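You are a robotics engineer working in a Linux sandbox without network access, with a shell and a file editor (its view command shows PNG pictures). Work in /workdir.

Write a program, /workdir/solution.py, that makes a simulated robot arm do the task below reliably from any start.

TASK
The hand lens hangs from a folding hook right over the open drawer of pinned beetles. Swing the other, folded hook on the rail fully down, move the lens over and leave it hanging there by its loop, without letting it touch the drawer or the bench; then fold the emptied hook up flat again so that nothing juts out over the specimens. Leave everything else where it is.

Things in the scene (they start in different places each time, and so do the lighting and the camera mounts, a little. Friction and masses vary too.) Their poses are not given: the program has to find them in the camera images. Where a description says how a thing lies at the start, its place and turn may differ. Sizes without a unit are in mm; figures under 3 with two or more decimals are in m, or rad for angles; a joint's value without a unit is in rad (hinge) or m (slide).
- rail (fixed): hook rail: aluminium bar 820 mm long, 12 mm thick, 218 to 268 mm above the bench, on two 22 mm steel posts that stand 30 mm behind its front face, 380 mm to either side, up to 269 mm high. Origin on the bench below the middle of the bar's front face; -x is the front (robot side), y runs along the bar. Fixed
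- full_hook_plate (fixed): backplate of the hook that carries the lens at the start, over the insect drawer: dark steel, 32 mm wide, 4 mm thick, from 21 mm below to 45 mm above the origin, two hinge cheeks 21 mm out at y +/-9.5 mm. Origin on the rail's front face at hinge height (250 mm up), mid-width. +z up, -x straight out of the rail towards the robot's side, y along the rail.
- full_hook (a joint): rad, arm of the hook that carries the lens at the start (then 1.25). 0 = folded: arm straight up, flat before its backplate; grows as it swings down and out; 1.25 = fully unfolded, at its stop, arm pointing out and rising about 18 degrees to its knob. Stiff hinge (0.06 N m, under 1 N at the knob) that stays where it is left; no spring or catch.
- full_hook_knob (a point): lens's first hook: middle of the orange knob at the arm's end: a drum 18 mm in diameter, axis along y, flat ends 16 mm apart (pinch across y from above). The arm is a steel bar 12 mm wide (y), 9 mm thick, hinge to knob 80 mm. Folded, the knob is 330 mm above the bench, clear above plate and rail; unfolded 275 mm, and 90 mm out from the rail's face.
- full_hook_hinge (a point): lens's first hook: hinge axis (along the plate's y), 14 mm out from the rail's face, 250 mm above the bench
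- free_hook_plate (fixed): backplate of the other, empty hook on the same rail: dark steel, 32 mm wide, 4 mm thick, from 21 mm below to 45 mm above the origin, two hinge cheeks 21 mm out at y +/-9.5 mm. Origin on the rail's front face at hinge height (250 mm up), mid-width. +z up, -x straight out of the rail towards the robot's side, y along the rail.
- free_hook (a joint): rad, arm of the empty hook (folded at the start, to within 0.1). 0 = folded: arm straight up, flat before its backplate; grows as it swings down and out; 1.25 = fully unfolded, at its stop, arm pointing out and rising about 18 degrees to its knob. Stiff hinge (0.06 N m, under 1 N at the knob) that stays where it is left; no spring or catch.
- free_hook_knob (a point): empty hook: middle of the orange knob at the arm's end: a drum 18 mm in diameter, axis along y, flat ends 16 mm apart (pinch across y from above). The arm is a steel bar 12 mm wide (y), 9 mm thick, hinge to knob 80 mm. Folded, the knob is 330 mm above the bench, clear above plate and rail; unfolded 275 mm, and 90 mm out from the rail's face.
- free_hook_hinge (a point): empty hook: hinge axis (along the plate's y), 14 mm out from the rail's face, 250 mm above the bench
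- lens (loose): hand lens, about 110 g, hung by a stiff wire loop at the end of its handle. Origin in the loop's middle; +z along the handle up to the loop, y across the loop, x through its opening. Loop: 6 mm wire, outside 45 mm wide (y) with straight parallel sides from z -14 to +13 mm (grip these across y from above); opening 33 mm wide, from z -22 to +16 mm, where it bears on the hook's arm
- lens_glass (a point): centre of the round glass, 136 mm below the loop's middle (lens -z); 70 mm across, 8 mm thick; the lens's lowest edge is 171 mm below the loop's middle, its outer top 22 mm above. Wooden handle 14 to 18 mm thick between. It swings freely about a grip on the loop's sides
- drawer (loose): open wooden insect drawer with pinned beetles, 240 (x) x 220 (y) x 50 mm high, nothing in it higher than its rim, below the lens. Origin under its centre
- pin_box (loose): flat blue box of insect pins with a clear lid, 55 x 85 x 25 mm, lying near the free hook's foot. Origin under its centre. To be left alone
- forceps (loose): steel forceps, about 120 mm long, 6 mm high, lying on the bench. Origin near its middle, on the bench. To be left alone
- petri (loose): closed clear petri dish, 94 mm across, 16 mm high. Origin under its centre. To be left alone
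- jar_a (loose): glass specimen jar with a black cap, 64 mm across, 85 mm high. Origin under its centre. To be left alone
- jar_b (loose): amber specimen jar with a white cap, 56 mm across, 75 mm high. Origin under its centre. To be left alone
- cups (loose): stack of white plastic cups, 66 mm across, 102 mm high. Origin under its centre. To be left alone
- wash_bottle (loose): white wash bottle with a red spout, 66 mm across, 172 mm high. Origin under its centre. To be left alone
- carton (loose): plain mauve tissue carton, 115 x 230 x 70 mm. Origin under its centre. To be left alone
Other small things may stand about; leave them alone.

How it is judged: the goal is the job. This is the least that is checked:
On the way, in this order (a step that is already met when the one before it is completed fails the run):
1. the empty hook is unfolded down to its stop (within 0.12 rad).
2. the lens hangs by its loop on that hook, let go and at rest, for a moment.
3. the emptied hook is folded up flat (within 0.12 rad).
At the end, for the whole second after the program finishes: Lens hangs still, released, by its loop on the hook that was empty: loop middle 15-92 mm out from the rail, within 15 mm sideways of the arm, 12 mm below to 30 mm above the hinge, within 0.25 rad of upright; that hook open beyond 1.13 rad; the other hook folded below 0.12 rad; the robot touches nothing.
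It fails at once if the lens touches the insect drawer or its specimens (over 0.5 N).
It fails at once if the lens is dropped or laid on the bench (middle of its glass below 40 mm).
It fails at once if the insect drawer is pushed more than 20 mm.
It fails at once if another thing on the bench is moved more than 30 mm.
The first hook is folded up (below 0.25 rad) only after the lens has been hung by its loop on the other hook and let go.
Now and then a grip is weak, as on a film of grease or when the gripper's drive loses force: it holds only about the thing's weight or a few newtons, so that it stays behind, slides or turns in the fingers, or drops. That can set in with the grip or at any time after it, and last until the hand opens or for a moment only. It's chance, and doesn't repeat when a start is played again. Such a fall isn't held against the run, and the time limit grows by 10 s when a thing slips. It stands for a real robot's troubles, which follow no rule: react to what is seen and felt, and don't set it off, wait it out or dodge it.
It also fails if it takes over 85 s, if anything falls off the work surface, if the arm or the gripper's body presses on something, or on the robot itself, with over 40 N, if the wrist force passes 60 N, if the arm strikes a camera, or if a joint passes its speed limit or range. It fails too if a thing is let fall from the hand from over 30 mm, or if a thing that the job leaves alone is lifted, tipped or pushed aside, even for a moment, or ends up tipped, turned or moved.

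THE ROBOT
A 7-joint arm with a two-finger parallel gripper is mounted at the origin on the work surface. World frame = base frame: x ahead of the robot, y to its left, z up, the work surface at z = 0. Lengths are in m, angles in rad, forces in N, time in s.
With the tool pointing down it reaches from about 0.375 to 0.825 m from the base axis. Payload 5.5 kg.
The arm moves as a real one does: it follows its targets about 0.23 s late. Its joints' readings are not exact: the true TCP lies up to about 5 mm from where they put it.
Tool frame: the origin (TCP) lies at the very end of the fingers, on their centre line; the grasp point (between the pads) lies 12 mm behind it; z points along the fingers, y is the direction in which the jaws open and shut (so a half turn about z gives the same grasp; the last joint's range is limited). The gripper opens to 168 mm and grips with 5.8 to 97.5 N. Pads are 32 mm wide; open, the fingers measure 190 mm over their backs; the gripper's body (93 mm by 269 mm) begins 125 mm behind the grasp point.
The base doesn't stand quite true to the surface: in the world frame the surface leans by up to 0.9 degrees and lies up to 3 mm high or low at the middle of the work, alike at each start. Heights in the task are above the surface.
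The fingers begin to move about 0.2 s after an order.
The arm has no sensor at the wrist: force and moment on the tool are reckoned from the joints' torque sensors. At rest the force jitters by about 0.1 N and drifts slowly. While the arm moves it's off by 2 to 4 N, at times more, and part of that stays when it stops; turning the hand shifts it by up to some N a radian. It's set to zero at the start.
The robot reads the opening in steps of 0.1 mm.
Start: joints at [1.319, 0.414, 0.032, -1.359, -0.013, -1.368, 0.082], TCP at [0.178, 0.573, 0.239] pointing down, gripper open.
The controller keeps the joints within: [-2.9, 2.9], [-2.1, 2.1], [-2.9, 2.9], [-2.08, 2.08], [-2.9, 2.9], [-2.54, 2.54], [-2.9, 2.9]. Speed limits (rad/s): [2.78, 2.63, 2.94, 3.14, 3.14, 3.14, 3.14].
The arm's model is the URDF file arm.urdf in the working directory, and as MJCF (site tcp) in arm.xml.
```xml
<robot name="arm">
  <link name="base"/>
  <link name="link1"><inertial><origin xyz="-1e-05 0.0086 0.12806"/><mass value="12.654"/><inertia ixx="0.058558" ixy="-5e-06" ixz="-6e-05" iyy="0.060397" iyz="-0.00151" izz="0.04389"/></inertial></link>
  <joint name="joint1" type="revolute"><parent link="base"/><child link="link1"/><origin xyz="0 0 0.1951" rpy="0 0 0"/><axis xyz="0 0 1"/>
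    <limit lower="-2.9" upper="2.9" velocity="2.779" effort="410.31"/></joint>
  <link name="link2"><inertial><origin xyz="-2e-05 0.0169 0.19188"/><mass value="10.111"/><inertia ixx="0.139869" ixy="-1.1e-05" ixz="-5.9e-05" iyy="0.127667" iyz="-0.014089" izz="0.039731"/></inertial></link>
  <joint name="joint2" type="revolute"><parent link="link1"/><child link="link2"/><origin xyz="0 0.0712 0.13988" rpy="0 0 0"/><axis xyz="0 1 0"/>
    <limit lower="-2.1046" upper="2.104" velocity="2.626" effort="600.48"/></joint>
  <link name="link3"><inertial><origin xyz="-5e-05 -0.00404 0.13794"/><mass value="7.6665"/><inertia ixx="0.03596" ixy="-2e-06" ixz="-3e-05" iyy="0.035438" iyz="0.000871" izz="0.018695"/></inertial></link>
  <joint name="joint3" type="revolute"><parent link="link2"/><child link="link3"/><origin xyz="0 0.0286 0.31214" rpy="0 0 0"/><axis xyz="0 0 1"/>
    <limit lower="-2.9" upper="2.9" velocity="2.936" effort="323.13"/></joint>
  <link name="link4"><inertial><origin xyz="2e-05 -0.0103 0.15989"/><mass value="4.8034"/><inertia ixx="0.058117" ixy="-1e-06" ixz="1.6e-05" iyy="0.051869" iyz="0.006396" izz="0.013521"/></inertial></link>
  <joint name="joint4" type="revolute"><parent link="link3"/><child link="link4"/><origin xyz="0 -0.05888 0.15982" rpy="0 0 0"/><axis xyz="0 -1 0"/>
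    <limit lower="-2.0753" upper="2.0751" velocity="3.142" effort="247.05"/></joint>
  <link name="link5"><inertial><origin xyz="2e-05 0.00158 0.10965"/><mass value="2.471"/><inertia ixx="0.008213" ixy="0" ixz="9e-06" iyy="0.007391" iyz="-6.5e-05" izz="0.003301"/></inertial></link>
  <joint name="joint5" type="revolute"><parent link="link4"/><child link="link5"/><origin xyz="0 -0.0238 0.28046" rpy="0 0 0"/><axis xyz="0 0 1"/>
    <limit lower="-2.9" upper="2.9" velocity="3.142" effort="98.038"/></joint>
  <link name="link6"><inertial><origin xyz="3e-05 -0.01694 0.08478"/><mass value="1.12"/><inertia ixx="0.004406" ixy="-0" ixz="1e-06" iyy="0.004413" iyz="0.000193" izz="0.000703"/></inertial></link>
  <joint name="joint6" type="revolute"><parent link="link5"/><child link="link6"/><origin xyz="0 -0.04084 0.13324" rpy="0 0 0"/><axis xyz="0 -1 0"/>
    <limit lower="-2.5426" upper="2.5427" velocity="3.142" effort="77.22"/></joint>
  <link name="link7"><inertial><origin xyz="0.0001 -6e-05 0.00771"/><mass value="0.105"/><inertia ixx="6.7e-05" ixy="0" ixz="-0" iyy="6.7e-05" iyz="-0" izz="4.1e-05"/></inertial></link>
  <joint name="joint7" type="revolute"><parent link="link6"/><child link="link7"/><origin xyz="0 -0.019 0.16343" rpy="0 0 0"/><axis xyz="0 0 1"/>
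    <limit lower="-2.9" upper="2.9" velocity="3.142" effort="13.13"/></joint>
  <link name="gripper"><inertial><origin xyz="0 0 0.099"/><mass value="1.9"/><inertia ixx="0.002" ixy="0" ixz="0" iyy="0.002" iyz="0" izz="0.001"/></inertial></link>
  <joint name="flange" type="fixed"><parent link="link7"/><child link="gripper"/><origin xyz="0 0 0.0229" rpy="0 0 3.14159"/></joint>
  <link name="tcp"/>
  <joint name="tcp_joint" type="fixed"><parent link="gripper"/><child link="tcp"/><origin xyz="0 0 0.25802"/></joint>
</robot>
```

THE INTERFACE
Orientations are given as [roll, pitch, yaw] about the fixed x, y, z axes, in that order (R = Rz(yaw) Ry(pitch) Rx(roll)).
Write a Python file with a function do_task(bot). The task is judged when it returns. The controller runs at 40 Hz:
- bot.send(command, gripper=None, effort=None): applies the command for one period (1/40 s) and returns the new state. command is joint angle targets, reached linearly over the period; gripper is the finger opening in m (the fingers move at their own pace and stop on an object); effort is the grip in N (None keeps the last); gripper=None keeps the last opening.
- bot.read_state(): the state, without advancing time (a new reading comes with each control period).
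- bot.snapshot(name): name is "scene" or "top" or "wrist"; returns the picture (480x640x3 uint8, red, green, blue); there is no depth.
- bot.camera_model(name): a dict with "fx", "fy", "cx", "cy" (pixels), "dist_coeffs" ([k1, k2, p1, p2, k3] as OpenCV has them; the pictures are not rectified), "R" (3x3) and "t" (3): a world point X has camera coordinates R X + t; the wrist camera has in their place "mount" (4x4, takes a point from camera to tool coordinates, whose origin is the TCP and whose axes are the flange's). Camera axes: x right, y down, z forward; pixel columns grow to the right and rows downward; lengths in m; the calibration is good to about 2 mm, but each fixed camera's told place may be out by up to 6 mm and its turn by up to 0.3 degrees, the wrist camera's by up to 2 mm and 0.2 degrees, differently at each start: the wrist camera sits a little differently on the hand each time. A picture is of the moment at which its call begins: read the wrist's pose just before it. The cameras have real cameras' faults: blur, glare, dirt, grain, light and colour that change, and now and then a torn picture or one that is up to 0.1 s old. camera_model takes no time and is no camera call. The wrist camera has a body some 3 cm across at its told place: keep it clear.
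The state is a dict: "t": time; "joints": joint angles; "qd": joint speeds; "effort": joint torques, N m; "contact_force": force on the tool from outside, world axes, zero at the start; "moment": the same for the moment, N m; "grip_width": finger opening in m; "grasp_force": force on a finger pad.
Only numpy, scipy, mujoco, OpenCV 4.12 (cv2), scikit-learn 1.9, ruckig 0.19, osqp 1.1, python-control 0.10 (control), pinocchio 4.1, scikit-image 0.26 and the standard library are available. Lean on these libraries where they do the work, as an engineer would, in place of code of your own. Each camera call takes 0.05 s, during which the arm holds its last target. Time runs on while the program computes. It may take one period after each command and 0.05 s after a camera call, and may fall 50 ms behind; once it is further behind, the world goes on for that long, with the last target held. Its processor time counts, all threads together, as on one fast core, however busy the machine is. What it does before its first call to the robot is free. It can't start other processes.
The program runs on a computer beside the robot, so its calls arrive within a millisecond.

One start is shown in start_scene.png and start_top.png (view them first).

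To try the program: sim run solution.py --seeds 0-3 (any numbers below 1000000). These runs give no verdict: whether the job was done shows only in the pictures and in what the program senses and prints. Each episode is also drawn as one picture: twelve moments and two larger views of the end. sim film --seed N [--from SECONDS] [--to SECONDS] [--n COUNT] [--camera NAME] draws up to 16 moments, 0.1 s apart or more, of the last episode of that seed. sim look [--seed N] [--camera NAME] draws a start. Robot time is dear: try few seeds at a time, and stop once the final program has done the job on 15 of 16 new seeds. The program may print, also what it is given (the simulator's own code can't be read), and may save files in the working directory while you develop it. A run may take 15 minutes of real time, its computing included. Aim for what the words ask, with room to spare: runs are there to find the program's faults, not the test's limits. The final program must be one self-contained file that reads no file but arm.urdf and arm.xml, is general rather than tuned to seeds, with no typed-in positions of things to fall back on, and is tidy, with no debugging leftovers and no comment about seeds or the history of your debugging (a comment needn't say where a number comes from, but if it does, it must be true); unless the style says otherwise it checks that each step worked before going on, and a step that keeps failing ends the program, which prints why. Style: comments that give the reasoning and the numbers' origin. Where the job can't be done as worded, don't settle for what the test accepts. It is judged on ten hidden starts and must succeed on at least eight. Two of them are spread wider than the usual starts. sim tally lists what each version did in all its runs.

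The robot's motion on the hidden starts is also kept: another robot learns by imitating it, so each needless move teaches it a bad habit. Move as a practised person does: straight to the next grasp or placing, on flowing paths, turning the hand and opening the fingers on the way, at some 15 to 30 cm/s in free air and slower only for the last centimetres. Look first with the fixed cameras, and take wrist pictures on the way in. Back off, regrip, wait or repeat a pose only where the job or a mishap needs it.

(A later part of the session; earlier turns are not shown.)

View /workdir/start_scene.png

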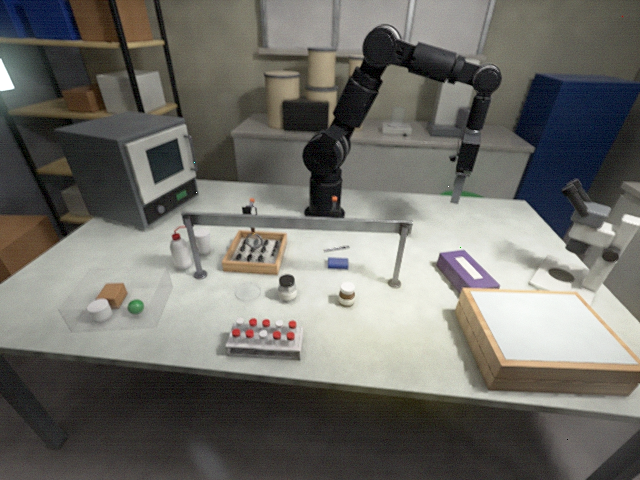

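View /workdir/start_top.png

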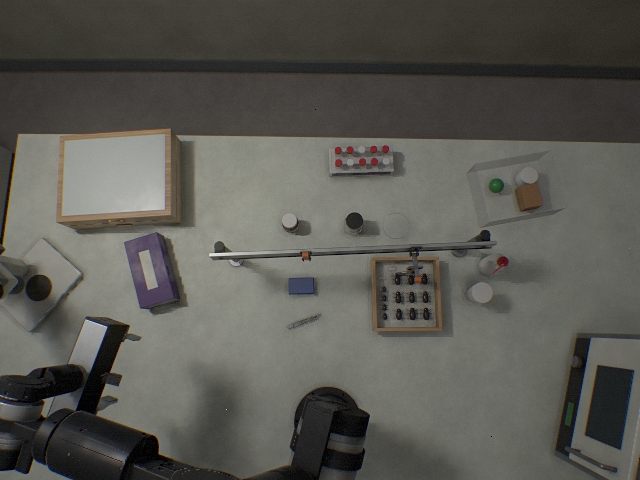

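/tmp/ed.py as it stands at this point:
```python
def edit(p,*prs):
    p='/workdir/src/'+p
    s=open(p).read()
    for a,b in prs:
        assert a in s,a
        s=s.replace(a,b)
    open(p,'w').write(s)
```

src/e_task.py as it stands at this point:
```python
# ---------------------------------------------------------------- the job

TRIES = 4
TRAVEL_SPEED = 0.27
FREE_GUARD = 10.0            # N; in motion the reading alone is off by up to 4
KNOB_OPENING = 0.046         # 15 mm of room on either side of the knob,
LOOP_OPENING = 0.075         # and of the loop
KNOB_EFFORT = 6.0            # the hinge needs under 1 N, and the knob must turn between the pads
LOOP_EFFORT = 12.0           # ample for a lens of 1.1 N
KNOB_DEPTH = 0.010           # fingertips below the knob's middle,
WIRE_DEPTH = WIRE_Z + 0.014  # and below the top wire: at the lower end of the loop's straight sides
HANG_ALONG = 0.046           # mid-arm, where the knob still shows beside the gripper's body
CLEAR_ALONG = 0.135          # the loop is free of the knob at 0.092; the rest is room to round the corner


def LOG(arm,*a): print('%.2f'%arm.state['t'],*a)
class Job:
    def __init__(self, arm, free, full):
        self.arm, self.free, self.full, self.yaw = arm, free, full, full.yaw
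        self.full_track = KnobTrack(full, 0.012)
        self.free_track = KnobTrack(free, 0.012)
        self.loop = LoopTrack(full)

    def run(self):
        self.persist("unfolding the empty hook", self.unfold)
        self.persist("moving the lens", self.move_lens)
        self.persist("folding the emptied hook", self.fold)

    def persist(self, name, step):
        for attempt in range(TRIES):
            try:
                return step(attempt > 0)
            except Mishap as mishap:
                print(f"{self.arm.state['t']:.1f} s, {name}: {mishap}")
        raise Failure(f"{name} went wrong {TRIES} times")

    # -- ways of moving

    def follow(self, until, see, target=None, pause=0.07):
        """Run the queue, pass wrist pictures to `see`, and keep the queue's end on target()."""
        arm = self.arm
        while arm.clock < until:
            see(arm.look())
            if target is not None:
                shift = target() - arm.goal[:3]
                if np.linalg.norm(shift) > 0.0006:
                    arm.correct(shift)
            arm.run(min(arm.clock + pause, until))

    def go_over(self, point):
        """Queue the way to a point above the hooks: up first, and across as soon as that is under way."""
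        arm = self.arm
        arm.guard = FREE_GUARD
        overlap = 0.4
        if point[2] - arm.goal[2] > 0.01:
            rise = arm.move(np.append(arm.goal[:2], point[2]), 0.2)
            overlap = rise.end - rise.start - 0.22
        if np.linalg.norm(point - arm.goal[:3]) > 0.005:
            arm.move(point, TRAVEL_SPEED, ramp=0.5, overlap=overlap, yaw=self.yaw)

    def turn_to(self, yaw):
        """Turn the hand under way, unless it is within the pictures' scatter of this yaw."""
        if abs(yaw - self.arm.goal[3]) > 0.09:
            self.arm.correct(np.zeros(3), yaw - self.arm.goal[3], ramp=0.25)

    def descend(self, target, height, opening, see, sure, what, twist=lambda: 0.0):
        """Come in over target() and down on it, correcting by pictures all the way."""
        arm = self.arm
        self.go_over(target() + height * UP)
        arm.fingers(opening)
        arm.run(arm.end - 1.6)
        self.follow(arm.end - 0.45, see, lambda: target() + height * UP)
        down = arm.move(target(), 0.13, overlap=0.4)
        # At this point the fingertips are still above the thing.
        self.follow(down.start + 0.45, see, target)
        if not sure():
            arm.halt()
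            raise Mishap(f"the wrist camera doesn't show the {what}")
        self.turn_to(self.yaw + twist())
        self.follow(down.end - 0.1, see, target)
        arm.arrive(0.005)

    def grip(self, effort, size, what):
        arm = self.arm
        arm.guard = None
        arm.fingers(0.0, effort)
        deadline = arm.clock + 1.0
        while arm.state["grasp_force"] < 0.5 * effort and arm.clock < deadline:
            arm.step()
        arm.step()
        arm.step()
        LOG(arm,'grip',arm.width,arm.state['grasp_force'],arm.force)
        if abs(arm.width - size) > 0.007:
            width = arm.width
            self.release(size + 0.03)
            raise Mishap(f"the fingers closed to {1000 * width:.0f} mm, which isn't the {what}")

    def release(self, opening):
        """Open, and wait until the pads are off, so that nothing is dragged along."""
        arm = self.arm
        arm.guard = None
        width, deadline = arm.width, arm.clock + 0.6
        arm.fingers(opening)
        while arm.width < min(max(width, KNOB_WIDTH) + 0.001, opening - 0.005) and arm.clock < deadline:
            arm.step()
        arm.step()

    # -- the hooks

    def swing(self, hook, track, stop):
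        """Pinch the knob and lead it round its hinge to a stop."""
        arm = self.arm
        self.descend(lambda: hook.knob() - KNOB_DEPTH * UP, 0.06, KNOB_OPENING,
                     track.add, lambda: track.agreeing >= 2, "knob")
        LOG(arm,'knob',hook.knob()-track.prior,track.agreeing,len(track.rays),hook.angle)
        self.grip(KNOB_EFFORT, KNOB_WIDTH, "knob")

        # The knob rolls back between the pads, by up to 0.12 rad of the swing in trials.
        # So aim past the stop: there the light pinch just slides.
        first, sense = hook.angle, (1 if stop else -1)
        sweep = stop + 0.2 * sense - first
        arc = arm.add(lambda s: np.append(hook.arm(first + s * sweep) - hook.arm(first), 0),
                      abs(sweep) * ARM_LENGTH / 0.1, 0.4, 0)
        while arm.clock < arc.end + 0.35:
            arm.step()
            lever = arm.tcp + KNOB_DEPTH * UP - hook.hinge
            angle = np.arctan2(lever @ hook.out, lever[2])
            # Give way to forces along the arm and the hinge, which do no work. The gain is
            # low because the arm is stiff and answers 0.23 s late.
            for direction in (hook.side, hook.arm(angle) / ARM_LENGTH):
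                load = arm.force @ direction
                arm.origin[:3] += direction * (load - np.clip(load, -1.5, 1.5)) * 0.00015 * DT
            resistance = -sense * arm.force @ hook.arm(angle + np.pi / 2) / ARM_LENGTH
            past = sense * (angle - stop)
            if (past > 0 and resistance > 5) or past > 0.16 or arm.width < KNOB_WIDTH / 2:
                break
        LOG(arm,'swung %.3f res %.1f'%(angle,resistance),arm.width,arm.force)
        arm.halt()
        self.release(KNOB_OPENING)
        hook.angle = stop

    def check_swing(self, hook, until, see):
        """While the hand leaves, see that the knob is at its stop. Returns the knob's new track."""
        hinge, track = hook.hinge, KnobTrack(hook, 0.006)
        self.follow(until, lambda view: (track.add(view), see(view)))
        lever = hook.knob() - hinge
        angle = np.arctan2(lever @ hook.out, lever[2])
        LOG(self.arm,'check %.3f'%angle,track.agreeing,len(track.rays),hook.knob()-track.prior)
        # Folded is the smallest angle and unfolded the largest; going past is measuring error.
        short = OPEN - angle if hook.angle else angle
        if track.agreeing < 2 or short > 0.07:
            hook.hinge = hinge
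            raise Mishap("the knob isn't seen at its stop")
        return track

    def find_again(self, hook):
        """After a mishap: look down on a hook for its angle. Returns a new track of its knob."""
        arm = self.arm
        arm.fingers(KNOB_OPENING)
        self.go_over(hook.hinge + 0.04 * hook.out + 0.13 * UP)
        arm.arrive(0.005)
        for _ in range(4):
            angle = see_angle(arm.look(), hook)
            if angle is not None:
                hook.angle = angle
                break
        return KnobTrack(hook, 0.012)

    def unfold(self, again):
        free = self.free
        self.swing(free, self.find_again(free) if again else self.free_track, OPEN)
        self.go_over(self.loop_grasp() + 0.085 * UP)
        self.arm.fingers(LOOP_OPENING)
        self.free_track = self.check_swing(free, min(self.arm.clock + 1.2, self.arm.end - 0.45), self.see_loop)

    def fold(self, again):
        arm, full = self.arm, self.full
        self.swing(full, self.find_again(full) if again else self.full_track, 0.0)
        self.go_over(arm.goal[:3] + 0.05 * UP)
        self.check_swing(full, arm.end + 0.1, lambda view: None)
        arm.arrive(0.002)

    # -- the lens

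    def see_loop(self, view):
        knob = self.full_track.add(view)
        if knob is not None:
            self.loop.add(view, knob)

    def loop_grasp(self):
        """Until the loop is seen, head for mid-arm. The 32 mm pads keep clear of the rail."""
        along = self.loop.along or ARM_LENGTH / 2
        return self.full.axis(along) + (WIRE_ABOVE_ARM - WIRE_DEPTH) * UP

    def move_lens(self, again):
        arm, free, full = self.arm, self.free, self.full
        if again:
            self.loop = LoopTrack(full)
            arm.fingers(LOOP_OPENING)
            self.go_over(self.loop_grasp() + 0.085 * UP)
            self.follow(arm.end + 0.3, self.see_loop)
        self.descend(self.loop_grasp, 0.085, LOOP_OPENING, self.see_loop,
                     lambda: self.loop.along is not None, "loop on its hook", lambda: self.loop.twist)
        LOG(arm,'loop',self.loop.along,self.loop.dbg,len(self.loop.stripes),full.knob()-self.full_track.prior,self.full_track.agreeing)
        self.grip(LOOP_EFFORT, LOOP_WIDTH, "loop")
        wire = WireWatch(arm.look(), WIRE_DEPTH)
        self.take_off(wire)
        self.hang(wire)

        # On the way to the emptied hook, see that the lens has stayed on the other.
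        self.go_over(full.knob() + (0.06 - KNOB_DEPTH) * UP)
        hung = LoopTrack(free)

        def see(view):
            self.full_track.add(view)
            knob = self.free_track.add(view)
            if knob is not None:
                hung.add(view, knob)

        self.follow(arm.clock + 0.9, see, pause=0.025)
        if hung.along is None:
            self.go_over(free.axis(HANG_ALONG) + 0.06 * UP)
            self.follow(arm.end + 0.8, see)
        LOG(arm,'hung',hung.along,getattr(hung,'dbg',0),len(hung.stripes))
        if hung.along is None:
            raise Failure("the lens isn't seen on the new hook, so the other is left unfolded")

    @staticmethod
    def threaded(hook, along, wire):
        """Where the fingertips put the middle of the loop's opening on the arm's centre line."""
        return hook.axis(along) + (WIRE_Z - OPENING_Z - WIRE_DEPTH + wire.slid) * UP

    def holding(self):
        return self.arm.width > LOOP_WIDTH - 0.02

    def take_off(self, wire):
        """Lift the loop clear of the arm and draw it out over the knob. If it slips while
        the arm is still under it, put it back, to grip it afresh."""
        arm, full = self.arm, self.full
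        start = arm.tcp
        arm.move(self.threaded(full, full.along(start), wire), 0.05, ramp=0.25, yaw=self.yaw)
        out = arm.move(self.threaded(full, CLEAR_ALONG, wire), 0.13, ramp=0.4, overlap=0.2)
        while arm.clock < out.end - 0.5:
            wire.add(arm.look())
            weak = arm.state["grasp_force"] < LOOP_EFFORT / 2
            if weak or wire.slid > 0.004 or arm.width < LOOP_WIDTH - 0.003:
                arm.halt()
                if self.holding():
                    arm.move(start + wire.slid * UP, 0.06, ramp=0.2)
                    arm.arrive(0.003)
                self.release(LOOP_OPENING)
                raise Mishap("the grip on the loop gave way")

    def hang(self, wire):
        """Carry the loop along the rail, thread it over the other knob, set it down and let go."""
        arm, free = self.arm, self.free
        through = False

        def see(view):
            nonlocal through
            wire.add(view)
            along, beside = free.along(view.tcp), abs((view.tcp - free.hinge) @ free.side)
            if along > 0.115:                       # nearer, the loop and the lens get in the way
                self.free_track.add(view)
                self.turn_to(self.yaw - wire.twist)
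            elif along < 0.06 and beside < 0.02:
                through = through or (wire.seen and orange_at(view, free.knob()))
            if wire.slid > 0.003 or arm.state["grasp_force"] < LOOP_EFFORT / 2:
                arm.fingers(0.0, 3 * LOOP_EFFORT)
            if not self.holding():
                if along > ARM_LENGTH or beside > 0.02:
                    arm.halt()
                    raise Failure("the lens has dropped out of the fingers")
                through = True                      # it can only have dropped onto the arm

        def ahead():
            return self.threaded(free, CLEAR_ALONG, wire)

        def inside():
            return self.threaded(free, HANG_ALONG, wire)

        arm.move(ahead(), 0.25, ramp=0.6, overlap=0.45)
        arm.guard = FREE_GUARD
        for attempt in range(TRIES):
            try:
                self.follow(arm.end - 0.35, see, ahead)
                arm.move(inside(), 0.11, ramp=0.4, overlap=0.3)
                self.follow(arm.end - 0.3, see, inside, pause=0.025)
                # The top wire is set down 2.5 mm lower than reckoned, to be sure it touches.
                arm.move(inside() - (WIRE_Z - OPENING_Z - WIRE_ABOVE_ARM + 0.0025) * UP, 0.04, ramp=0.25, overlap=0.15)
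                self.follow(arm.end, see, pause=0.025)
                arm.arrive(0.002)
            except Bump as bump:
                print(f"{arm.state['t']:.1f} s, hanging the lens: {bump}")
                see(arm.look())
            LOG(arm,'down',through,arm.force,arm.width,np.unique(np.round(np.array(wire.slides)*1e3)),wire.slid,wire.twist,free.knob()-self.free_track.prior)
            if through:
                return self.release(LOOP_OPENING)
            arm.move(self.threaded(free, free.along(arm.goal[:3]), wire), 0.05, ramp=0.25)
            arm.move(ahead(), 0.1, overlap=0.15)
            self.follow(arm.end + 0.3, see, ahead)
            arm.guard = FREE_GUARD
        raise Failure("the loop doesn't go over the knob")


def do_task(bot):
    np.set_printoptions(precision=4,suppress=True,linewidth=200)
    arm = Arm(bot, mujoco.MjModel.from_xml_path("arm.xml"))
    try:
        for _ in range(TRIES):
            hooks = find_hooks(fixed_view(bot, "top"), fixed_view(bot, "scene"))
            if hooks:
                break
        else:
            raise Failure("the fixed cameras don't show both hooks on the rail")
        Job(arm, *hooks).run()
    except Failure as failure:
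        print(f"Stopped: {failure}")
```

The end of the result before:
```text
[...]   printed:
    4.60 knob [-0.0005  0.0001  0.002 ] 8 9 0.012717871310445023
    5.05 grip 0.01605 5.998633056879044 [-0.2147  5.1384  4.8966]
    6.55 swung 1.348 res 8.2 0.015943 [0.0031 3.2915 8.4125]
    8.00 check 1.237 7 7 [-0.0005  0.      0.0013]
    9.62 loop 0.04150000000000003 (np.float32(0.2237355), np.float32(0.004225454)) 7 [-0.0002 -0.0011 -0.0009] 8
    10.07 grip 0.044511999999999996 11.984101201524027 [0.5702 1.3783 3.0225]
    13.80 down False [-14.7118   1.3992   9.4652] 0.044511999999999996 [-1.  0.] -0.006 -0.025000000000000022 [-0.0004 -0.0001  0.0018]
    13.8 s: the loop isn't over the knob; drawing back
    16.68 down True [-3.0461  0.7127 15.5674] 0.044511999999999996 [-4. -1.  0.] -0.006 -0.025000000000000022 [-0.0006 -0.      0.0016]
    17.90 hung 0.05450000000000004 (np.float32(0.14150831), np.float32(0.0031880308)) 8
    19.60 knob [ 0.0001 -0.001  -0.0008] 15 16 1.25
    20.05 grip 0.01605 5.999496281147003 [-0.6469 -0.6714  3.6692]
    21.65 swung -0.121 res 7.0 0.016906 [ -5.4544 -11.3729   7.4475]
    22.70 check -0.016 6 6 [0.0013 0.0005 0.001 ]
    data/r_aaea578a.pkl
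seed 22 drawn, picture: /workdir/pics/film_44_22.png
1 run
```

```bash
cd /tmp; python - <<'E'
from ed import edit
s=open('/workdir/src/e_task.py').read()
a=s.index("        # On the way to the emptied hook");b=s.index("    @staticmethod")
edit('e_task.py',(s[a:b],'''    def check_lens(self, again):
        """On the way to the emptied hook, see that the lens has stayed on the other."""
        arm, free = self.arm, self.free
        hung = LoopTrack(free)

        def see(view):
            self.full_track.add(view)
            knob = self.free_track.add(view)
            if knob is not None:
                hung.add(view, knob)

        if again:
            self.go_over(free.axis(HANG_ALONG) + 0.06 * UP)
            self.follow(arm.end + 0.8, see)
        else:
            self.go_over(self.full.knob() + (KNOB_HOVER - KNOB_DEPTH) * UP)
            self.follow(arm.clock + 0.9, see, pause=DT)
        if hung.along is None:
            raise Mishap("the loop isn't seen on the new hook")
        self.say(f"the lens hangs {1000 * hung.along:.0f} mm along the new hook")

'''),
('''        self.persist("folding the''','''        self.persist("checking the lens", self.check_lens)
        self.persist("folding the'''),
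("KNOB_DEPTH * UP, 0.06, KNOB_OPENING","KNOB_DEPTH * UP, KNOB_HOVER, KNOB_OPENING"),
("+ 0.085 * UP","+ LOOP_HOVER * UP"),("self.loop_grasp, 0.085,","self.loop_grasp, LOOP_HOVER,"),
("HANG_ALONG = 0.046","KNOB_HOVER = 0.060           # the way across passes this far above a grasp, which puts\nLOOP_HOVER = 0.085           # the fingertips 35 to 40 mm above the knobs\nHANG_ALONG = 0.046"),
('''            raise Mishap("the knob isn't seen at its stop")
''','''            raise Mishap("the knob isn't seen at its stop")
        self.say(f"the hook stands at {angle:.2f} rad")
'''),
('''        """Until the loop is seen, head for mid-arm. The 32 mm pads keep clear of the rail."""
        along = self.loop.along or ARM_LENGTH / 2
''','''        """Where to grip the loop; mid-arm is only a heading until it is seen."""
        along = max(self.loop.along or ARM_LENGTH / 2, 0.015)      # keeps the 32 mm pads off the rail
'''),
('''            if wire.slides[-1] > 0.002 or arm.state["grasp_force"] < LOOP_EFFORT / 2:
                arm.fingers(0.0, 4 * LOOP_EFFORT)''','''            if arm.effort == LOOP_EFFORT and (wire.slides[-1] > 0.002 or view.squeeze < LOOP_EFFORT / 2):
                self.say("the loop may be slipping; gripping harder")
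                arm.fingers(0.0, 4 * LOOP_EFFORT)'''),
('''    def persist(self, name, step):
''','''    def persist(self, name, step):
        """Run step(again), where `again` tells it that the last try went wrong."""
'''),
("class Job:\n",'class Job:\n    """The steps of the task. Each is checked while the hand is already on its way to the next."""\n\n'),
("def LOG(arm,*a): print('%.2f'%arm.state['t'],*a)\n",""),
("    np.set_printoptions(precision=4,suppress=True,linewidth=200)\n",""),
("        Job(arm, *hooks).run()\n","        Job(arm, *hooks).run()\n        print(\"Done.\")\n"))
E
cd /workdir; sed -i '/^ *LOG(/d; /self\.dbg/d' src/[a-z]_*.py; cat src/[a-z]_*.py > solution.py; python -m pyflakes solution.py; awk 'length>120' solution.py; cat solution.py
```

```text
solution.py:805:14: local variable 'free' is assigned to but never used
"""Move the hand lens from one folding hook to the other.

1. The fixed cameras find the two orange knobs and the rail's direction.
2. Pinch the folded hook's knob and swing it down about its hinge.
3. Grip the lens's loop, thread it off its hook and onto the other, let go.
4. Pinch the emptied hook's knob and fold it up.

The fixed cameras are good to about a centimetre, so each approach is corrected
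on the way by wrist pictures. The hand points straight down throughout, with
its jaws along the rail and its camera on the rail's side.
Lengths are in m. Sizes of things are those of the task description.
"""
import cv2
import mujoco
import numpy as np
from scipy.ndimage import gaussian_filter1d, median_filter
from scipy.spatial.transform import Rotation

cv2.setNumThreads(1)

DT = 1 / 40
UP = np.array([0.0, 0.0, 1.0])

# The hooks. "Out" is the distance from the rail's front face, towards the robot.
HINGE_OUT, HINGE_Z = 0.014, 0.250
ARM_LENGTH = 0.080
OPEN = 1.25
KNOB_RADIUS, KNOB_WIDTH = 0.009, 0.016
RAIL_TOP = 0.268

# The lens's loop, from its middle: the top wire's centre lies 19 mm up, the opening's 3 mm down.
LOOP_WIDTH = 0.045
WIRE_Z, OPENING_Z = 0.019, -0.003
WIRE_ABOVE_ARM = (0.0045 + 0.003) / np.sin(OPEN)      # half the arm and half the wire, on the slope



class Failure(Exception):
    """A step keeps failing; the text says which and why."""


class Mishap(Exception):
    """One try at a step went wrong; it can be tried again."""


class Bump(Mishap):
    """The hand met something where the way should have been clear."""


# ---------------------------------------------------------------- pictures

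class View:
    """A picture and the pose of the camera that took it (x_camera = R x + t)."""

    def __init__(self, image, model, R, t):
        self.image, self.model, self.R, self.t = image, model, R, t
        self.centre = -R.T @ t

    def project(self, points):
        m = self.model
        c = np.asarray(points) @ self.R.T + self.t
        x, y = c[..., 0] / c[..., 2], c[..., 1] / c[..., 2]
        k1, k2, p1, p2, k3 = m["dist_coeffs"]
        r = x * x + y * y
        gain = 1 + r * (k1 + r * (k2 + r * k3))
        return np.stack([m["fx"] * (x * gain + 2 * p1 * x * y + p2 * (r + 2 * x * x)) + m["cx"],
                         m["fy"] * (y * gain + p1 * (r + 2 * y * y) + 2 * p2 * x * y) + m["cy"]], -1)

    def on_level(self, pixel, z):
        """The point at height z that shows at this pixel."""
        m = self.model
        K = np.array([[m["fx"], 0, m["cx"]], [0, m["fy"], m["cy"]], [0, 0, 1]])
        xy = cv2.undistortPoints(np.array([[pixel]], float), K, np.asarray(m["dist_coeffs"], float))
        ray = self.R.T @ np.append(xy.ravel(), 1)
        return self.centre + ray * (z - self.centre[2]) / ray[2]

    def scale(self, point):
        """Pixels per metre at a point."""
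        return self.model["fx"] / (self.R[2] @ point + self.t[2])

    def sample(self, layer, points):
        """Values of a picture-sized layer where a 2-D array of points shows."""
        uv = self.project(points).astype(np.float32)
        return cv2.remap(layer, uv[..., 0], uv[..., 1], cv2.INTER_LINEAR, borderMode=cv2.BORDER_REPLICATE)

    def grey(self):
        return cv2.cvtColor(self.image, cv2.COLOR_RGB2GRAY).astype(np.float32)

    def balanced(self, window=...):
        """The picture scaled so that the grey bench, which fills its middle, is (1, 1, 1)."""
        bench = np.median(self.image[120:330:6, 60:580:6].reshape(-1, 3), axis=0)
        return self.image[window].astype(np.float32) / np.maximum(bench, 1).astype(np.float32)


class WristView(View):
    """A wrist picture, with what the hand was doing when it was taken."""

    def __init__(self, image, model, tcp, R, speed, state):
        mount = np.asarray(model["mount"])
        to_camera = (R @ mount[:3, :3]).T
        super().__init__(image, model, to_camera, -to_camera @ (tcp + R @ mount[:3, 3]))
        self.tcp, self.tool, self.speed = tcp, R, speed
        self.width, self.squeeze = state["grip_width"], state["grasp_force"]

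    def hidden(self, points):
        """Whether a finger or the gripper's body may cover any of these points."""
        eye = (self.centre - self.tcp) @ self.tool
        local = (points - self.tcp) @ self.tool
        for height in (0.0, 0.03, 0.06):           # where the lines of sight pass the fingers
            x, y, _ = (eye + (local - eye) * ((-height - eye[2]) / (local[:, 2:] - eye[2]))).T
            beyond = np.abs(y) - self.width / 2
            if np.any((local[:, 2] > -height) & (np.abs(x) < 0.02) & (beyond > -0.004) & (beyond < 0.015 + height / 2)):
                return True
        return bool(np.any(self.project(points)[:, 1] > 370))      # the body fills the rows below


def fixed_view(bot, name):
    model = bot.camera_model(name)
    return View(bot.snapshot(name), model, np.asarray(model["R"]), np.asarray(model["t"]))


def orange_spots(view, sigma):
    """High on small orange things. Red caps lack the green-over-blue, the wooden rim is long."""
    r, g, b = cv2.split(view.balanced())
    orange = np.maximum(np.minimum(r - g, 2.5 * (g - b)) / (0.5 + 0.5 * r), 0)
    smooth = cv2.GaussianBlur(orange, (0, 0), sigma)
    reach = 2 * int(4 * sigma) + 1
    ring = np.zeros((reach, reach), np.uint8)
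    cv2.circle(ring, (reach // 2, reach // 2), reach // 2, 1)
    return smooth - cv2.dilate(smooth, ring)


def peaks(layer, count):
    """The strongest local maxima as (pixel, value)."""
    rows, cols = np.nonzero((layer == cv2.dilate(layer, np.ones((7, 7)))) & (layer > 0.02))
    found = []
    for i in np.argsort(-layer[rows, cols])[:count]:
        r0, c0 = max(rows[i] - 2, 0), max(cols[i] - 2, 0)
        m = cv2.moments(np.maximum(layer[r0:rows[i] + 3, c0:cols[i] + 3], 0))
        found.append(((c0 + m["m10"] / m["m00"], r0 + m["m01"] / m["m00"]), float(layer[rows[i], cols[i]])))
    return found


# ---------------------------------------------------------------- the rail and its hooks

class Hook:
    """A hook's frame: the hinge's place and the rail's yaw (0: rail along y)."""

    def __init__(self, knob, angle, yaw):
        self.yaw, self.angle = yaw, angle
        self.put_knob(knob)

    @property
    def out(self):
        return -np.array([np.cos(self.yaw), np.sin(self.yaw), 0])

    @property
    def side(self):
        return np.array([-np.sin(self.yaw), np.cos(self.yaw), 0])

    def arm(self, angle):
        return ARM_LENGTH * (np.sin(angle) * self.out + np.cos(angle) * UP)

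    def knob(self, angle=None):
        return self.hinge + self.arm(self.angle if angle is None else angle)

    def put_knob(self, knob):
        self.hinge = knob - self.arm(self.angle)

    def axis(self, along):
        """The point on the unfolded arm's centre line, or beyond it, this far from the hinge."""
        return self.hinge + self.arm(OPEN) * along / ARM_LENGTH

    def along(self, point):
        """The inverse of axis(), for a point at any height."""
        return (point - self.hinge) @ self.out / np.sin(OPEN)


def rail_edges(view, grey, middle, yaw):
    """How sharp the bar's long edges are when the picture is averaged along this yaw."""
    along, across = np.meshgrid(np.linspace(-0.25, 0.25, 100), np.arange(-0.03, 0.03, 0.0015))
    points = np.stack([middle[0] - np.sin(yaw) * along + np.cos(yaw) * across,
                       middle[1] + np.cos(yaw) * along + np.sin(yaw) * across,
                       np.full_like(along, RAIL_TOP)], -1)
    slope = np.diff(view.sample(grey, points), axis=0)
    limit = np.percentile(np.abs(slope), 95)      # glints and hooks must not outweigh the edges
    return float(np.sum(np.clip(slope, -limit, limit).mean(axis=1) ** 2))


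def find_hooks(top, scene):
    """The folded and the unfolded hook, or None if the pictures don't show them.

    A spot in the top picture and a knob's known height give its place. Of the pairs
    of spots, take the one that the scene camera also sees and that has the rail
    running where the pair says it must.
    """
    folded = 0.05                                  # "folded to within 0.1"
    ahead = ARM_LENGTH * (np.sin(OPEN) - np.sin(folded))
    top_spots, scene_spots = orange_spots(top, 1.6), orange_spots(scene, 1.2)
    top_peaks, scene_peaks = peaks(top_spots, 12), peaks(scene_spots, 6)
    near_scene_spot = cv2.dilate(scene_spots, np.ones((9, 9)))      # allows for both calibrations

    def candidates(angle):
        z = HINGE_Z + ARM_LENGTH * np.cos(angle)
        found = []
        for pixel, value in top_peaks:
            point = top.on_level(pixel, z)
            also = max(float(scene.sample(near_scene_spot, point[None, None])[0, 0]), 0)
            found.append((point, np.sqrt(value) + np.sqrt(also)))
        # Dirt can hide a knob from the top camera; the scene camera's slanting view is second best.
        for pixel, value in scene_peaks:
            found.append((scene.on_level(pixel, z), 0.9 * np.sqrt(value)))
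        return [(p, score) for p, score in found if p[0] > 0.2 and 0.3 < np.hypot(p[0], p[1]) < 0.95]   # in reach

    pairs = []
    unfolded = candidates(OPEN)
    for a, score_a in candidates(folded):
        for b, score_b in unfolded:
            d = (b - a)[:2]
            span = np.linalg.norm(d)
            if 0.12 < span < 0.78:                 # both on the 820 mm bar
                yaw = np.arctan2(-d[0] * np.sign(d[1]), abs(d[1])) - np.sign(d[1]) * np.arcsin(ahead / span)
                if abs(yaw) < 0.8:
                    pairs.append((score_a + score_b, a, b, yaw))

    grey, best = top.grey(), None
    for score, a, b, yaw in sorted(pairs, key=lambda pair: -pair[0])[:5]:
        free, full = Hook(a, folded, yaw), Hook(b, OPEN, yaw)
        middle = (free.hinge + full.hinge) / 2 - HINGE_OUT * free.out
        yaws = yaw + np.arange(-0.06, 0.061, 0.004)
        sharp = np.array([rail_edges(top, grey, middle, y) for y in yaws])
        askew = np.mean([rail_edges(top, grey, middle, yaw + turn) for turn in (-0.25, 0.25)])
        clarity = sharp.max() / (askew + 1e-6)
        weight = np.maximum(sharp - 0.8 * sharp.max(), 0) + 1e-12
        score += 0.3 * np.log(min(clarity, 20) + 1e-6)
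        if clarity > 3 and (best is None or score > best[0]):
            yaw = weight @ yaws / weight.sum()
            full = Hook(b, OPEN, yaw)
            # Both hinges lie on one line, which tells how far the folded knob leans out.
            lean = np.clip((a - full.hinge) @ full.out / ARM_LENGTH, 0, 0.1)
            best = (score, Hook(a, lean, yaw), full)
    return best and best[1:]


# ---------------------------------------------------------------- wrist measurements

def knob_outline(view, point, side):
    """The drum's outline in the picture."""
    turn = np.linspace(0, 2 * np.pi, 16, endpoint=False)[:, None]
    circle = point + KNOB_RADIUS * (np.cos(turn) * UP + np.sin(turn) * np.cross(side, UP))
    rims = np.vstack([circle + side * KNOB_WIDTH / 2, circle - side * KNOB_WIDTH / 2])
    return cv2.convexHull(view.project(rims).astype(np.float32))


def see_knob(view, point, side, reach):
    """The pixel of a whole knob within `reach` of where `point` should show, or None."""
    if view.scale(point) < 0:
        return None
    centre, size = view.project(point), view.scale(point) * 2 * KNOB_RADIUS
    if not (size < centre[0] < 640 - size and size < centre[1] < 480 - size):
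        return None
    half = view.scale(point) * reach + 1.2 * size
    u0, v0 = np.maximum(centre - half, 0).astype(int)
    u1, v1 = (centre + half).astype(int)
    r, g, b = cv2.split(cv2.GaussianBlur(view.balanced((slice(v0, v1), slice(u0, u1))), (0, 0), 1.0))
    # Green-over-blue tells the knob from red things, but a blue background bleeds into its
    # rim, so it only picks the spot; the outline comes from red-over-green.
    core = (int(0.6 * size) | 1,) * 2
    _, level, _, (u, v) = cv2.minMaxLoc(cv2.blur(np.minimum(r - g, 3 * (g - b)) / (r + g + 0.1), core))
    if level < 0.05:
        return None
    orange = (r - g) / (r + g + 0.1)
    level = cv2.blur(orange, core)[v, u]
    outline = knob_outline(view, point, side)
    area = cv2.contourArea(outline)
    # The drawer's wood is up to half as orange as a knob: raise the bar until they part.
    for share in (0.45, 0.55, 0.65, 0.75):
        mask = cv2.morphologyEx((orange > share * level).astype(np.uint8), cv2.MORPH_OPEN, np.ones((5, 5)))
        _, labels, stats, middles = cv2.connectedComponentsWithStats(mask)
        blob = labels[v, u]
        extent = stats[blob, 2:4] / np.ptp(outline[:, 0], axis=0)
        if blob and 0.62 < stats[blob, 4] / area < 1.3 and np.all((0.75 < extent) & (extent < 1.3)):
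            return middles[blob] + (u0, v0)
    return None


def orange_at(view, point):
    """Whether the picture is knob-coloured where this point shows."""
    u, v = np.round(view.project(point)).astype(int)
    if not (6 <= u < 634 and 6 <= v < 474):
        return False
    r, g, _ = view.balanced((slice(v - 6, v + 7), slice(u - 6, u + 7))).mean(axis=(0, 1))
    return (r - g) / (r + g + 0.1) > 0.05


def see_angle(view, hook):
    """The angle of a hook whose hinge is known, from its knob's place on the arc, or None."""
    angles = np.linspace(0, OPEN, 51)
    arc = view.project([hook.knob(angle) for angle in angles])
    for guess in angles[::10]:
        pixel = see_knob(view, hook.knob(guess), hook.side, 0.012)
        if pixel is not None:
            return angles[np.argmin(np.linalg.norm(arc - pixel, axis=1))]
    return None


class KnobTrack:
    """Triangulates a knob at rest from wrist pictures and keeps its hook's place up to date."""

    def __init__(self, hook, doubt):
        self.hook, self.prior, self.doubt = hook, hook.knob(), doubt
        self.rays, self.agreeing = [], 0

    def add(self, view):
        """Returns the knob's place in this picture alone, or None if it doesn't show."""
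        knob = self.hook.knob()
        pixel = see_knob(view, knob, self.hook.side, 0.03)
        if pixel is None:
            return None
        seen = view.on_level(pixel, knob[2])
        ray = (seen - view.centre) / np.linalg.norm(seen - view.centre)
        self.rays.append((seen, np.eye(3) - np.outer(ray, ray), 0.0007 + 0.004 * view.speed))
        # A stale picture misses by centimetres, so start from several and keep the best fit.
        _, point, self.agreeing = min((self.fit(start) for start, _, _ in self.rays[-3:]), key=lambda f: f[0])
        if self.agreeing >= 2:
            self.hook.put_knob(point)
        return view.on_level(pixel, point[2])

    def fit(self, point):
        """Reweighted least squares (Cauchy loss) on the rays' distances from the point."""
        seen, across, sigma = (np.array(column) for column in zip(*self.rays))
        prior = np.diag(1 / np.array([self.doubt, self.doubt, 0.004]) ** 2)
        for _ in range(6):
            miss = np.sum(np.einsum("nij,nj->ni", across, seen - point) ** 2, axis=1) / sigma ** 2
< truncated lines 336-617 >
...rasp, which puts
LOOP_HOVER = 0.085           # the fingertips 35 to 40 mm above the knobs
HANG_ALONG = 0.046           # mid-arm, where the knob still shows beside the gripper's body
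CLEAR_ALONG = 0.135          # the loop is free of the knob at 0.092; the rest is room to round the corner


class Job:
    """The steps of the task. Each is checked while the hand is already on its way to the next."""

    def __init__(self, arm, free, full):
        self.arm, self.free, self.full, self.yaw = arm, free, full, full.yaw
        self.full_track = KnobTrack(full, 0.012)
        self.free_track = KnobTrack(free, 0.012)
        self.loop = LoopTrack(full)

    def run(self):
        self.persist("unfolding the empty hook", self.unfold)
        self.persist("moving the lens", self.move_lens)
        self.persist("checking the lens", self.check_lens)
        self.persist("folding the emptied hook", self.fold)

    def say(self, text):
        print(f"{self.arm.state['t']:4.1f} s: {text}")

    def persist(self, name, step):
        """Run step(again), where `again` tells it that the last try went wrong."""
        for attempt in range(TRIES):
            try:
                return step(attempt > 0)
            except Mishap as mishap:
                self.say(f"{name}: {mishap}")
        raise Failure(f"{name} went wrong {TRIES} times")

    # -- ways of moving

    def follow(self, until, see, target=None, pause=0.07):
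        """Run the queue, pass wrist pictures to `see`, and keep the queue's end on target()."""
        arm = self.arm
        while arm.clock < until:
            see(arm.look())
            if target is not None:
                shift = target() - arm.goal[:3]
                if np.linalg.norm(shift) > 0.0006:
                    arm.correct(shift)
            arm.run(min(arm.clock + pause, until))

    def go_over(self, point):
        """Queue the way to a point above the hooks: up first, and across as soon as that is under way."""
        arm = self.arm
        arm.guard = FREE_GUARD
        overlap = 0.4
        if point[2] - arm.goal[2] > 0.01:
            rise = arm.move(np.append(arm.goal[:2], point[2]), 0.2)
            overlap = rise.end - rise.start - 0.22
        if np.linalg.norm(point - arm.goal[:3]) > 0.005:
            arm.move(point, TRAVEL_SPEED, ramp=0.5, overlap=overlap, yaw=self.yaw)

    def turn_to(self, yaw):
        """Turn the hand under way, unless it is within the pictures' scatter of this yaw."""
        if abs(yaw - self.arm.goal[3]) > 0.09:
            self.arm.correct(np.zeros(3), yaw - self.arm.goal[3], ramp=0.25)

    def descend(self, target, height, opening, see, sure, what, twist=lambda: 0.0):
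        """Come in over target() and down on it, correcting by pictures all the way."""
        arm = self.arm
        self.go_over(target() + height * UP)
        arm.fingers(opening)
        arm.run(arm.end - 1.6)
        self.follow(arm.end - 0.45, see, lambda: target() + height * UP)
        down = arm.move(target(), 0.13, overlap=0.4)
        # At this point the fingertips are still above the thing.
        self.follow(down.start + 0.45, see, target)
        if not sure():
            arm.halt()
            raise Mishap(f"the wrist camera doesn't show the {what}")
        self.turn_to(self.yaw + twist())
        self.follow(down.end - 0.1, see, target)
        arm.arrive(0.005)

    def grip(self, effort, size, what):
        arm = self.arm
        arm.guard = None
        arm.fingers(0.0, effort)
        deadline = arm.clock + 1.0
        while arm.state["grasp_force"] < 0.5 * effort and arm.clock < deadline:
            arm.step()
        arm.step()
        arm.step()
        if abs(arm.width - size) > 0.007:
            width = arm.width
            self.release(size + 0.03)
            raise Mishap(f"the fingers closed to {1000 * width:.0f} mm, which isn't the {what}")

    def release(self, opening):
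        """Open, and wait until the pads are off, so that nothing is dragged along."""
        arm = self.arm
        arm.guard = None
        width, deadline = arm.width, arm.clock + 0.6
        arm.fingers(opening)
        while arm.width < min(max(width, KNOB_WIDTH) + 0.001, opening - 0.005) and arm.clock < deadline:
            arm.step()
        arm.step()

    # -- the hooks

    def swing(self, hook, track, stop):
        """Pinch the knob and lead it round its hinge to a stop."""
        arm = self.arm
        self.descend(lambda: hook.knob() - KNOB_DEPTH * UP, KNOB_HOVER, KNOB_OPENING,
                     track.add, lambda: track.agreeing >= 2, "knob")
        self.grip(KNOB_EFFORT, KNOB_WIDTH, "knob")

        # The knob rolls back between the pads, by up to 0.12 rad of the swing in trials.
        # So aim past the stop: there the light pinch just slides.
        first, sense = hook.angle, (1 if stop else -1)
        sweep = stop + 0.2 * sense - first
        arc = arm.add(lambda s: np.append(hook.arm(first + s * sweep) - hook.arm(first), 0),
                      abs(sweep) * ARM_LENGTH / 0.1, 0.4, 0)
        while arm.clock < arc.end + 0.35:
            arm.step()
            lever = arm.tcp + KNOB_DEPTH * UP - hook.hinge
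            angle = np.arctan2(lever @ hook.out, lever[2])
            # Give way to forces along the arm and the hinge, which do no work. The gain is
            # low because the arm is stiff and answers 0.23 s late.
            for direction in (hook.side, hook.arm(angle) / ARM_LENGTH):
                load = arm.force @ direction
                arm.origin[:3] += direction * (load - np.clip(load, -1.5, 1.5)) * 0.00015 * DT
            resistance = -sense * arm.force @ hook.arm(angle + np.pi / 2) / ARM_LENGTH
            past = sense * (angle - stop)
            if (past > 0 and resistance > 5) or past > 0.16 or arm.width < KNOB_WIDTH / 2:
                break
        arm.halt()
        self.release(KNOB_OPENING)
        hook.angle = stop

    def check_swing(self, hook, until, see):
        """While the hand leaves, see that the knob is at its stop. Returns the knob's new track."""
        hinge, track = hook.hinge, KnobTrack(hook, 0.006)
        self.follow(until, lambda view: (track.add(view), see(view)))
        lever = hook.knob() - hinge
        angle = np.arctan2(lever @ hook.out, lever[2])
        # Folded is the smallest angle and unfolded the largest; going past is measuring error.
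        short = OPEN - angle if hook.angle else angle
        if track.agreeing < 2 or short > 0.07:
            hook.hinge = hinge
            raise Mishap("the knob isn't seen at its stop")
        self.say(f"the hook stands at {angle:.2f} rad")
        return track

    def find_again(self, hook):
        """After a mishap: look down on a hook for its angle. Returns a new track of its knob."""
        arm = self.arm
        arm.fingers(KNOB_OPENING)
        self.go_over(hook.hinge + 0.04 * hook.out + 0.13 * UP)
        arm.arrive(0.005)
        for _ in range(4):
            angle = see_angle(arm.look(), hook)
            if angle is not None:
                hook.angle = angle
                break
        return KnobTrack(hook, 0.012)

    def unfold(self, again):
        free = self.free
        self.swing(free, self.find_again(free) if again else self.free_track, OPEN)
        self.go_over(self.loop_grasp() + LOOP_HOVER * UP)
        self.arm.fingers(LOOP_OPENING)
        self.free_track = self.check_swing(free, min(self.arm.clock + 1.2, self.arm.end - 0.45), self.see_loop)

    def fold(self, again):
        arm, full = self.arm, self.full
        self.swing(full, self.find_again(full) if again else self.full_track, 0.0)
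        self.go_over(arm.goal[:3] + 0.05 * UP)
        self.check_swing(full, arm.end + 0.1, lambda view: None)
        arm.arrive(0.002)

    # -- the lens

    def see_loop(self, view):
        knob = self.full_track.add(view)
        if knob is not None:
            self.loop.add(view, knob)

    def loop_grasp(self):
        """Where to grip the loop; mid-arm is only a heading until it is seen."""
        along = max(self.loop.along or ARM_LENGTH / 2, 0.015)      # keeps the 32 mm pads off the rail
        return self.full.axis(along) + (WIRE_ABOVE_ARM - WIRE_DEPTH) * UP

    def move_lens(self, again):
        arm, free, full = self.arm, self.free, self.full
        if again:
            self.loop = LoopTrack(full)
            arm.fingers(LOOP_OPENING)
            self.go_over(self.loop_grasp() + LOOP_HOVER * UP)
            self.follow(arm.end + 0.3, self.see_loop)
        self.descend(self.loop_grasp, LOOP_HOVER, LOOP_OPENING, self.see_loop,
                     lambda: self.loop.along is not None, "loop on its hook", lambda: self.loop.twist)
        self.grip(LOOP_EFFORT, LOOP_WIDTH, "loop")
        wire = WireWatch(arm.look(), WIRE_DEPTH)
        self.take_off(wire)
        self.hang(wire)

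    def check_lens(self, again):
        """On the way to the emptied hook, see that the lens has stayed on the other."""
        arm, free = self.arm, self.free
        hung = LoopTrack(free)

        def see(view):
            self.full_track.add(view)
            knob = self.free_track.add(view)
            if knob is not None:
                hung.add(view, knob)

        if again:
            self.go_over(free.axis(HANG_ALONG) + 0.06 * UP)
            self.follow(arm.end + 0.8, see)
        else:
            self.go_over(self.full.knob() + (KNOB_HOVER - KNOB_DEPTH) * UP)
            self.follow(arm.clock + 0.9, see, pause=DT)
        if hung.along is None:
            raise Mishap("the loop isn't seen on the new hook")
        self.say(f"the lens hangs {1000 * hung.along:.0f} mm along the new hook")

    @staticmethod
    def threaded(hook, along, slid=0.0):
        """Where the fingertips put the middle of the loop's opening on the arm's centre line."""
        return hook.axis(along) + (WIRE_Z - OPENING_Z - WIRE_DEPTH + slid) * UP

    def holding(self):
        return self.arm.width > LOOP_WIDTH - 0.02

    def take_off(self, wire):
        """Lift the loop clear of the arm and draw it out over the knob. If it slips while
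        the arm is still under it, put it back, to grip it afresh."""
        arm, full = self.arm, self.full
        start = arm.tcp
        arm.move(self.threaded(full, full.along(start)), 0.05, ramp=0.25, yaw=self.yaw)
        out = arm.move(self.threaded(full, CLEAR_ALONG), 0.13, ramp=0.4, overlap=0.2)
        while arm.clock < out.end - 0.5:
            wire.add(arm.look())
            weak = arm.state["grasp_force"] < LOOP_EFFORT / 2
            if weak or wire.slid > 0.004 or arm.width < LOOP_WIDTH - 0.003:
                arm.halt()
                if self.holding():
                    arm.move(start + wire.slid * UP, 0.06, ramp=0.2)
                    arm.arrive(0.003)
                self.release(LOOP_OPENING)
                raise Mishap("the grip on the loop gave way")

    def hang(self, wire):
        """Carry the loop along the rail, thread it over the other knob, set it down and let go."""
        arm, free = self.arm, self.free
        slid, missed, through = wire.slid, False, False

        def see(view):
            nonlocal slid, through
            wire.add(view)
            along, beside = free.along(view.tcp), abs((view.tcp - free.hinge) @ free.side)
            if not self.holding():
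                if along > ARM_LENGTH or beside > 0.02:
                    arm.halt()
                    raise Failure("the lens has dropped out of the fingers")
                through = True                      # it can only have dropped onto the arm
            # With no hook under the lens, the one answer to a slip is to squeeze, at the first sign.
            if arm.effort == LOOP_EFFORT and (wire.slides[-1] > 0.002 or view.squeeze < LOOP_EFFORT / 2):
                self.say("the loop may be slipping; gripping harder")
                arm.fingers(0.0, 4 * LOOP_EFFORT)
            if not missed:                          # a knock tilts the loop, which would read as sliding
                slid = wire.slid
            if along > 0.115:                       # nearer, the loop and the lens get in the way
                self.free_track.add(view)
                self.turn_to(self.yaw - wire.twist)
            elif along < 0.06 and beside < 0.02 and orange_at(view, free.knob()):
                # The knob is behind the loop now, unless that is the handle of a lens tipped over it.
                through = through or wire.seen or see_knob(view, free.knob(), free.side, 0.004) is not None

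        def ahead():
            return self.threaded(free, CLEAR_ALONG, slid)

        def inside():
            return self.threaded(free, HANG_ALONG, slid)

        arm.move(ahead(), 0.25, ramp=0.6, overlap=0.45)
        arm.guard = FREE_GUARD
        for _ in range(TRIES):
            try:
                self.follow(arm.end - 0.35, see, ahead, pause=DT)
                thread = arm.move(inside(), 0.11, ramp=0.4, overlap=0.3)
                self.follow(thread.start + 0.45, see, inside, pause=DT)
                arm.guard = TOUCH_GUARD
                self.follow(thread.end - 0.3, see, inside, pause=DT)
                # The top wire is set down 2.5 mm lower than reckoned, to be sure it touches.
                arm.move(inside() - (WIRE_Z - OPENING_Z - WIRE_ABOVE_ARM + 0.0025) * UP, 0.04, ramp=0.25, overlap=0.15)
                self.follow(arm.end, see, pause=DT)
                arm.arrive(0.002)
            except Bump:
                upward = arm.force[2] > 0.5 * abs(arm.force @ free.out)
                if upward and free.along(arm.tcp) < HANG_ALONG + 0.01:
                    see(arm.look())                 # the wire has come down on the arm
                else:
                    # The round knob pushes the top wire up and the lower one down or straight back.
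                    missed, through = True, False
                    slid += 0.009 if upward else -0.009
            if through:
                return self.release(LOOP_OPENING)
            self.say("the loop isn't over the knob; drawing back")
            arm.guard = None
            if free.along(arm.tcp) < 0.075:
                arm.move(self.threaded(free, free.along(arm.tcp), slid), 0.05, ramp=0.25)
            arm.move(ahead(), 0.1, overlap=0.15)
            self.follow(arm.end + 0.3, see, ahead)
            arm.guard = FREE_GUARD
        raise Failure("the loop doesn't go over the knob")


def do_task(bot):
    arm = Arm(bot, mujoco.MjModel.from_xml_path("arm.xml"))
    try:
        for _ in range(TRIES):
            hooks = find_hooks(fixed_view(bot, "top"), fixed_view(bot, "scene"))
            if hooks:
                break
        else:
            raise Failure("the fixed cameras don't show both hooks on the rail")
        Job(arm, *hooks).run()
        print("Done.")
    except Failure as failure:
        print(f"Stopped: {failure}")
```

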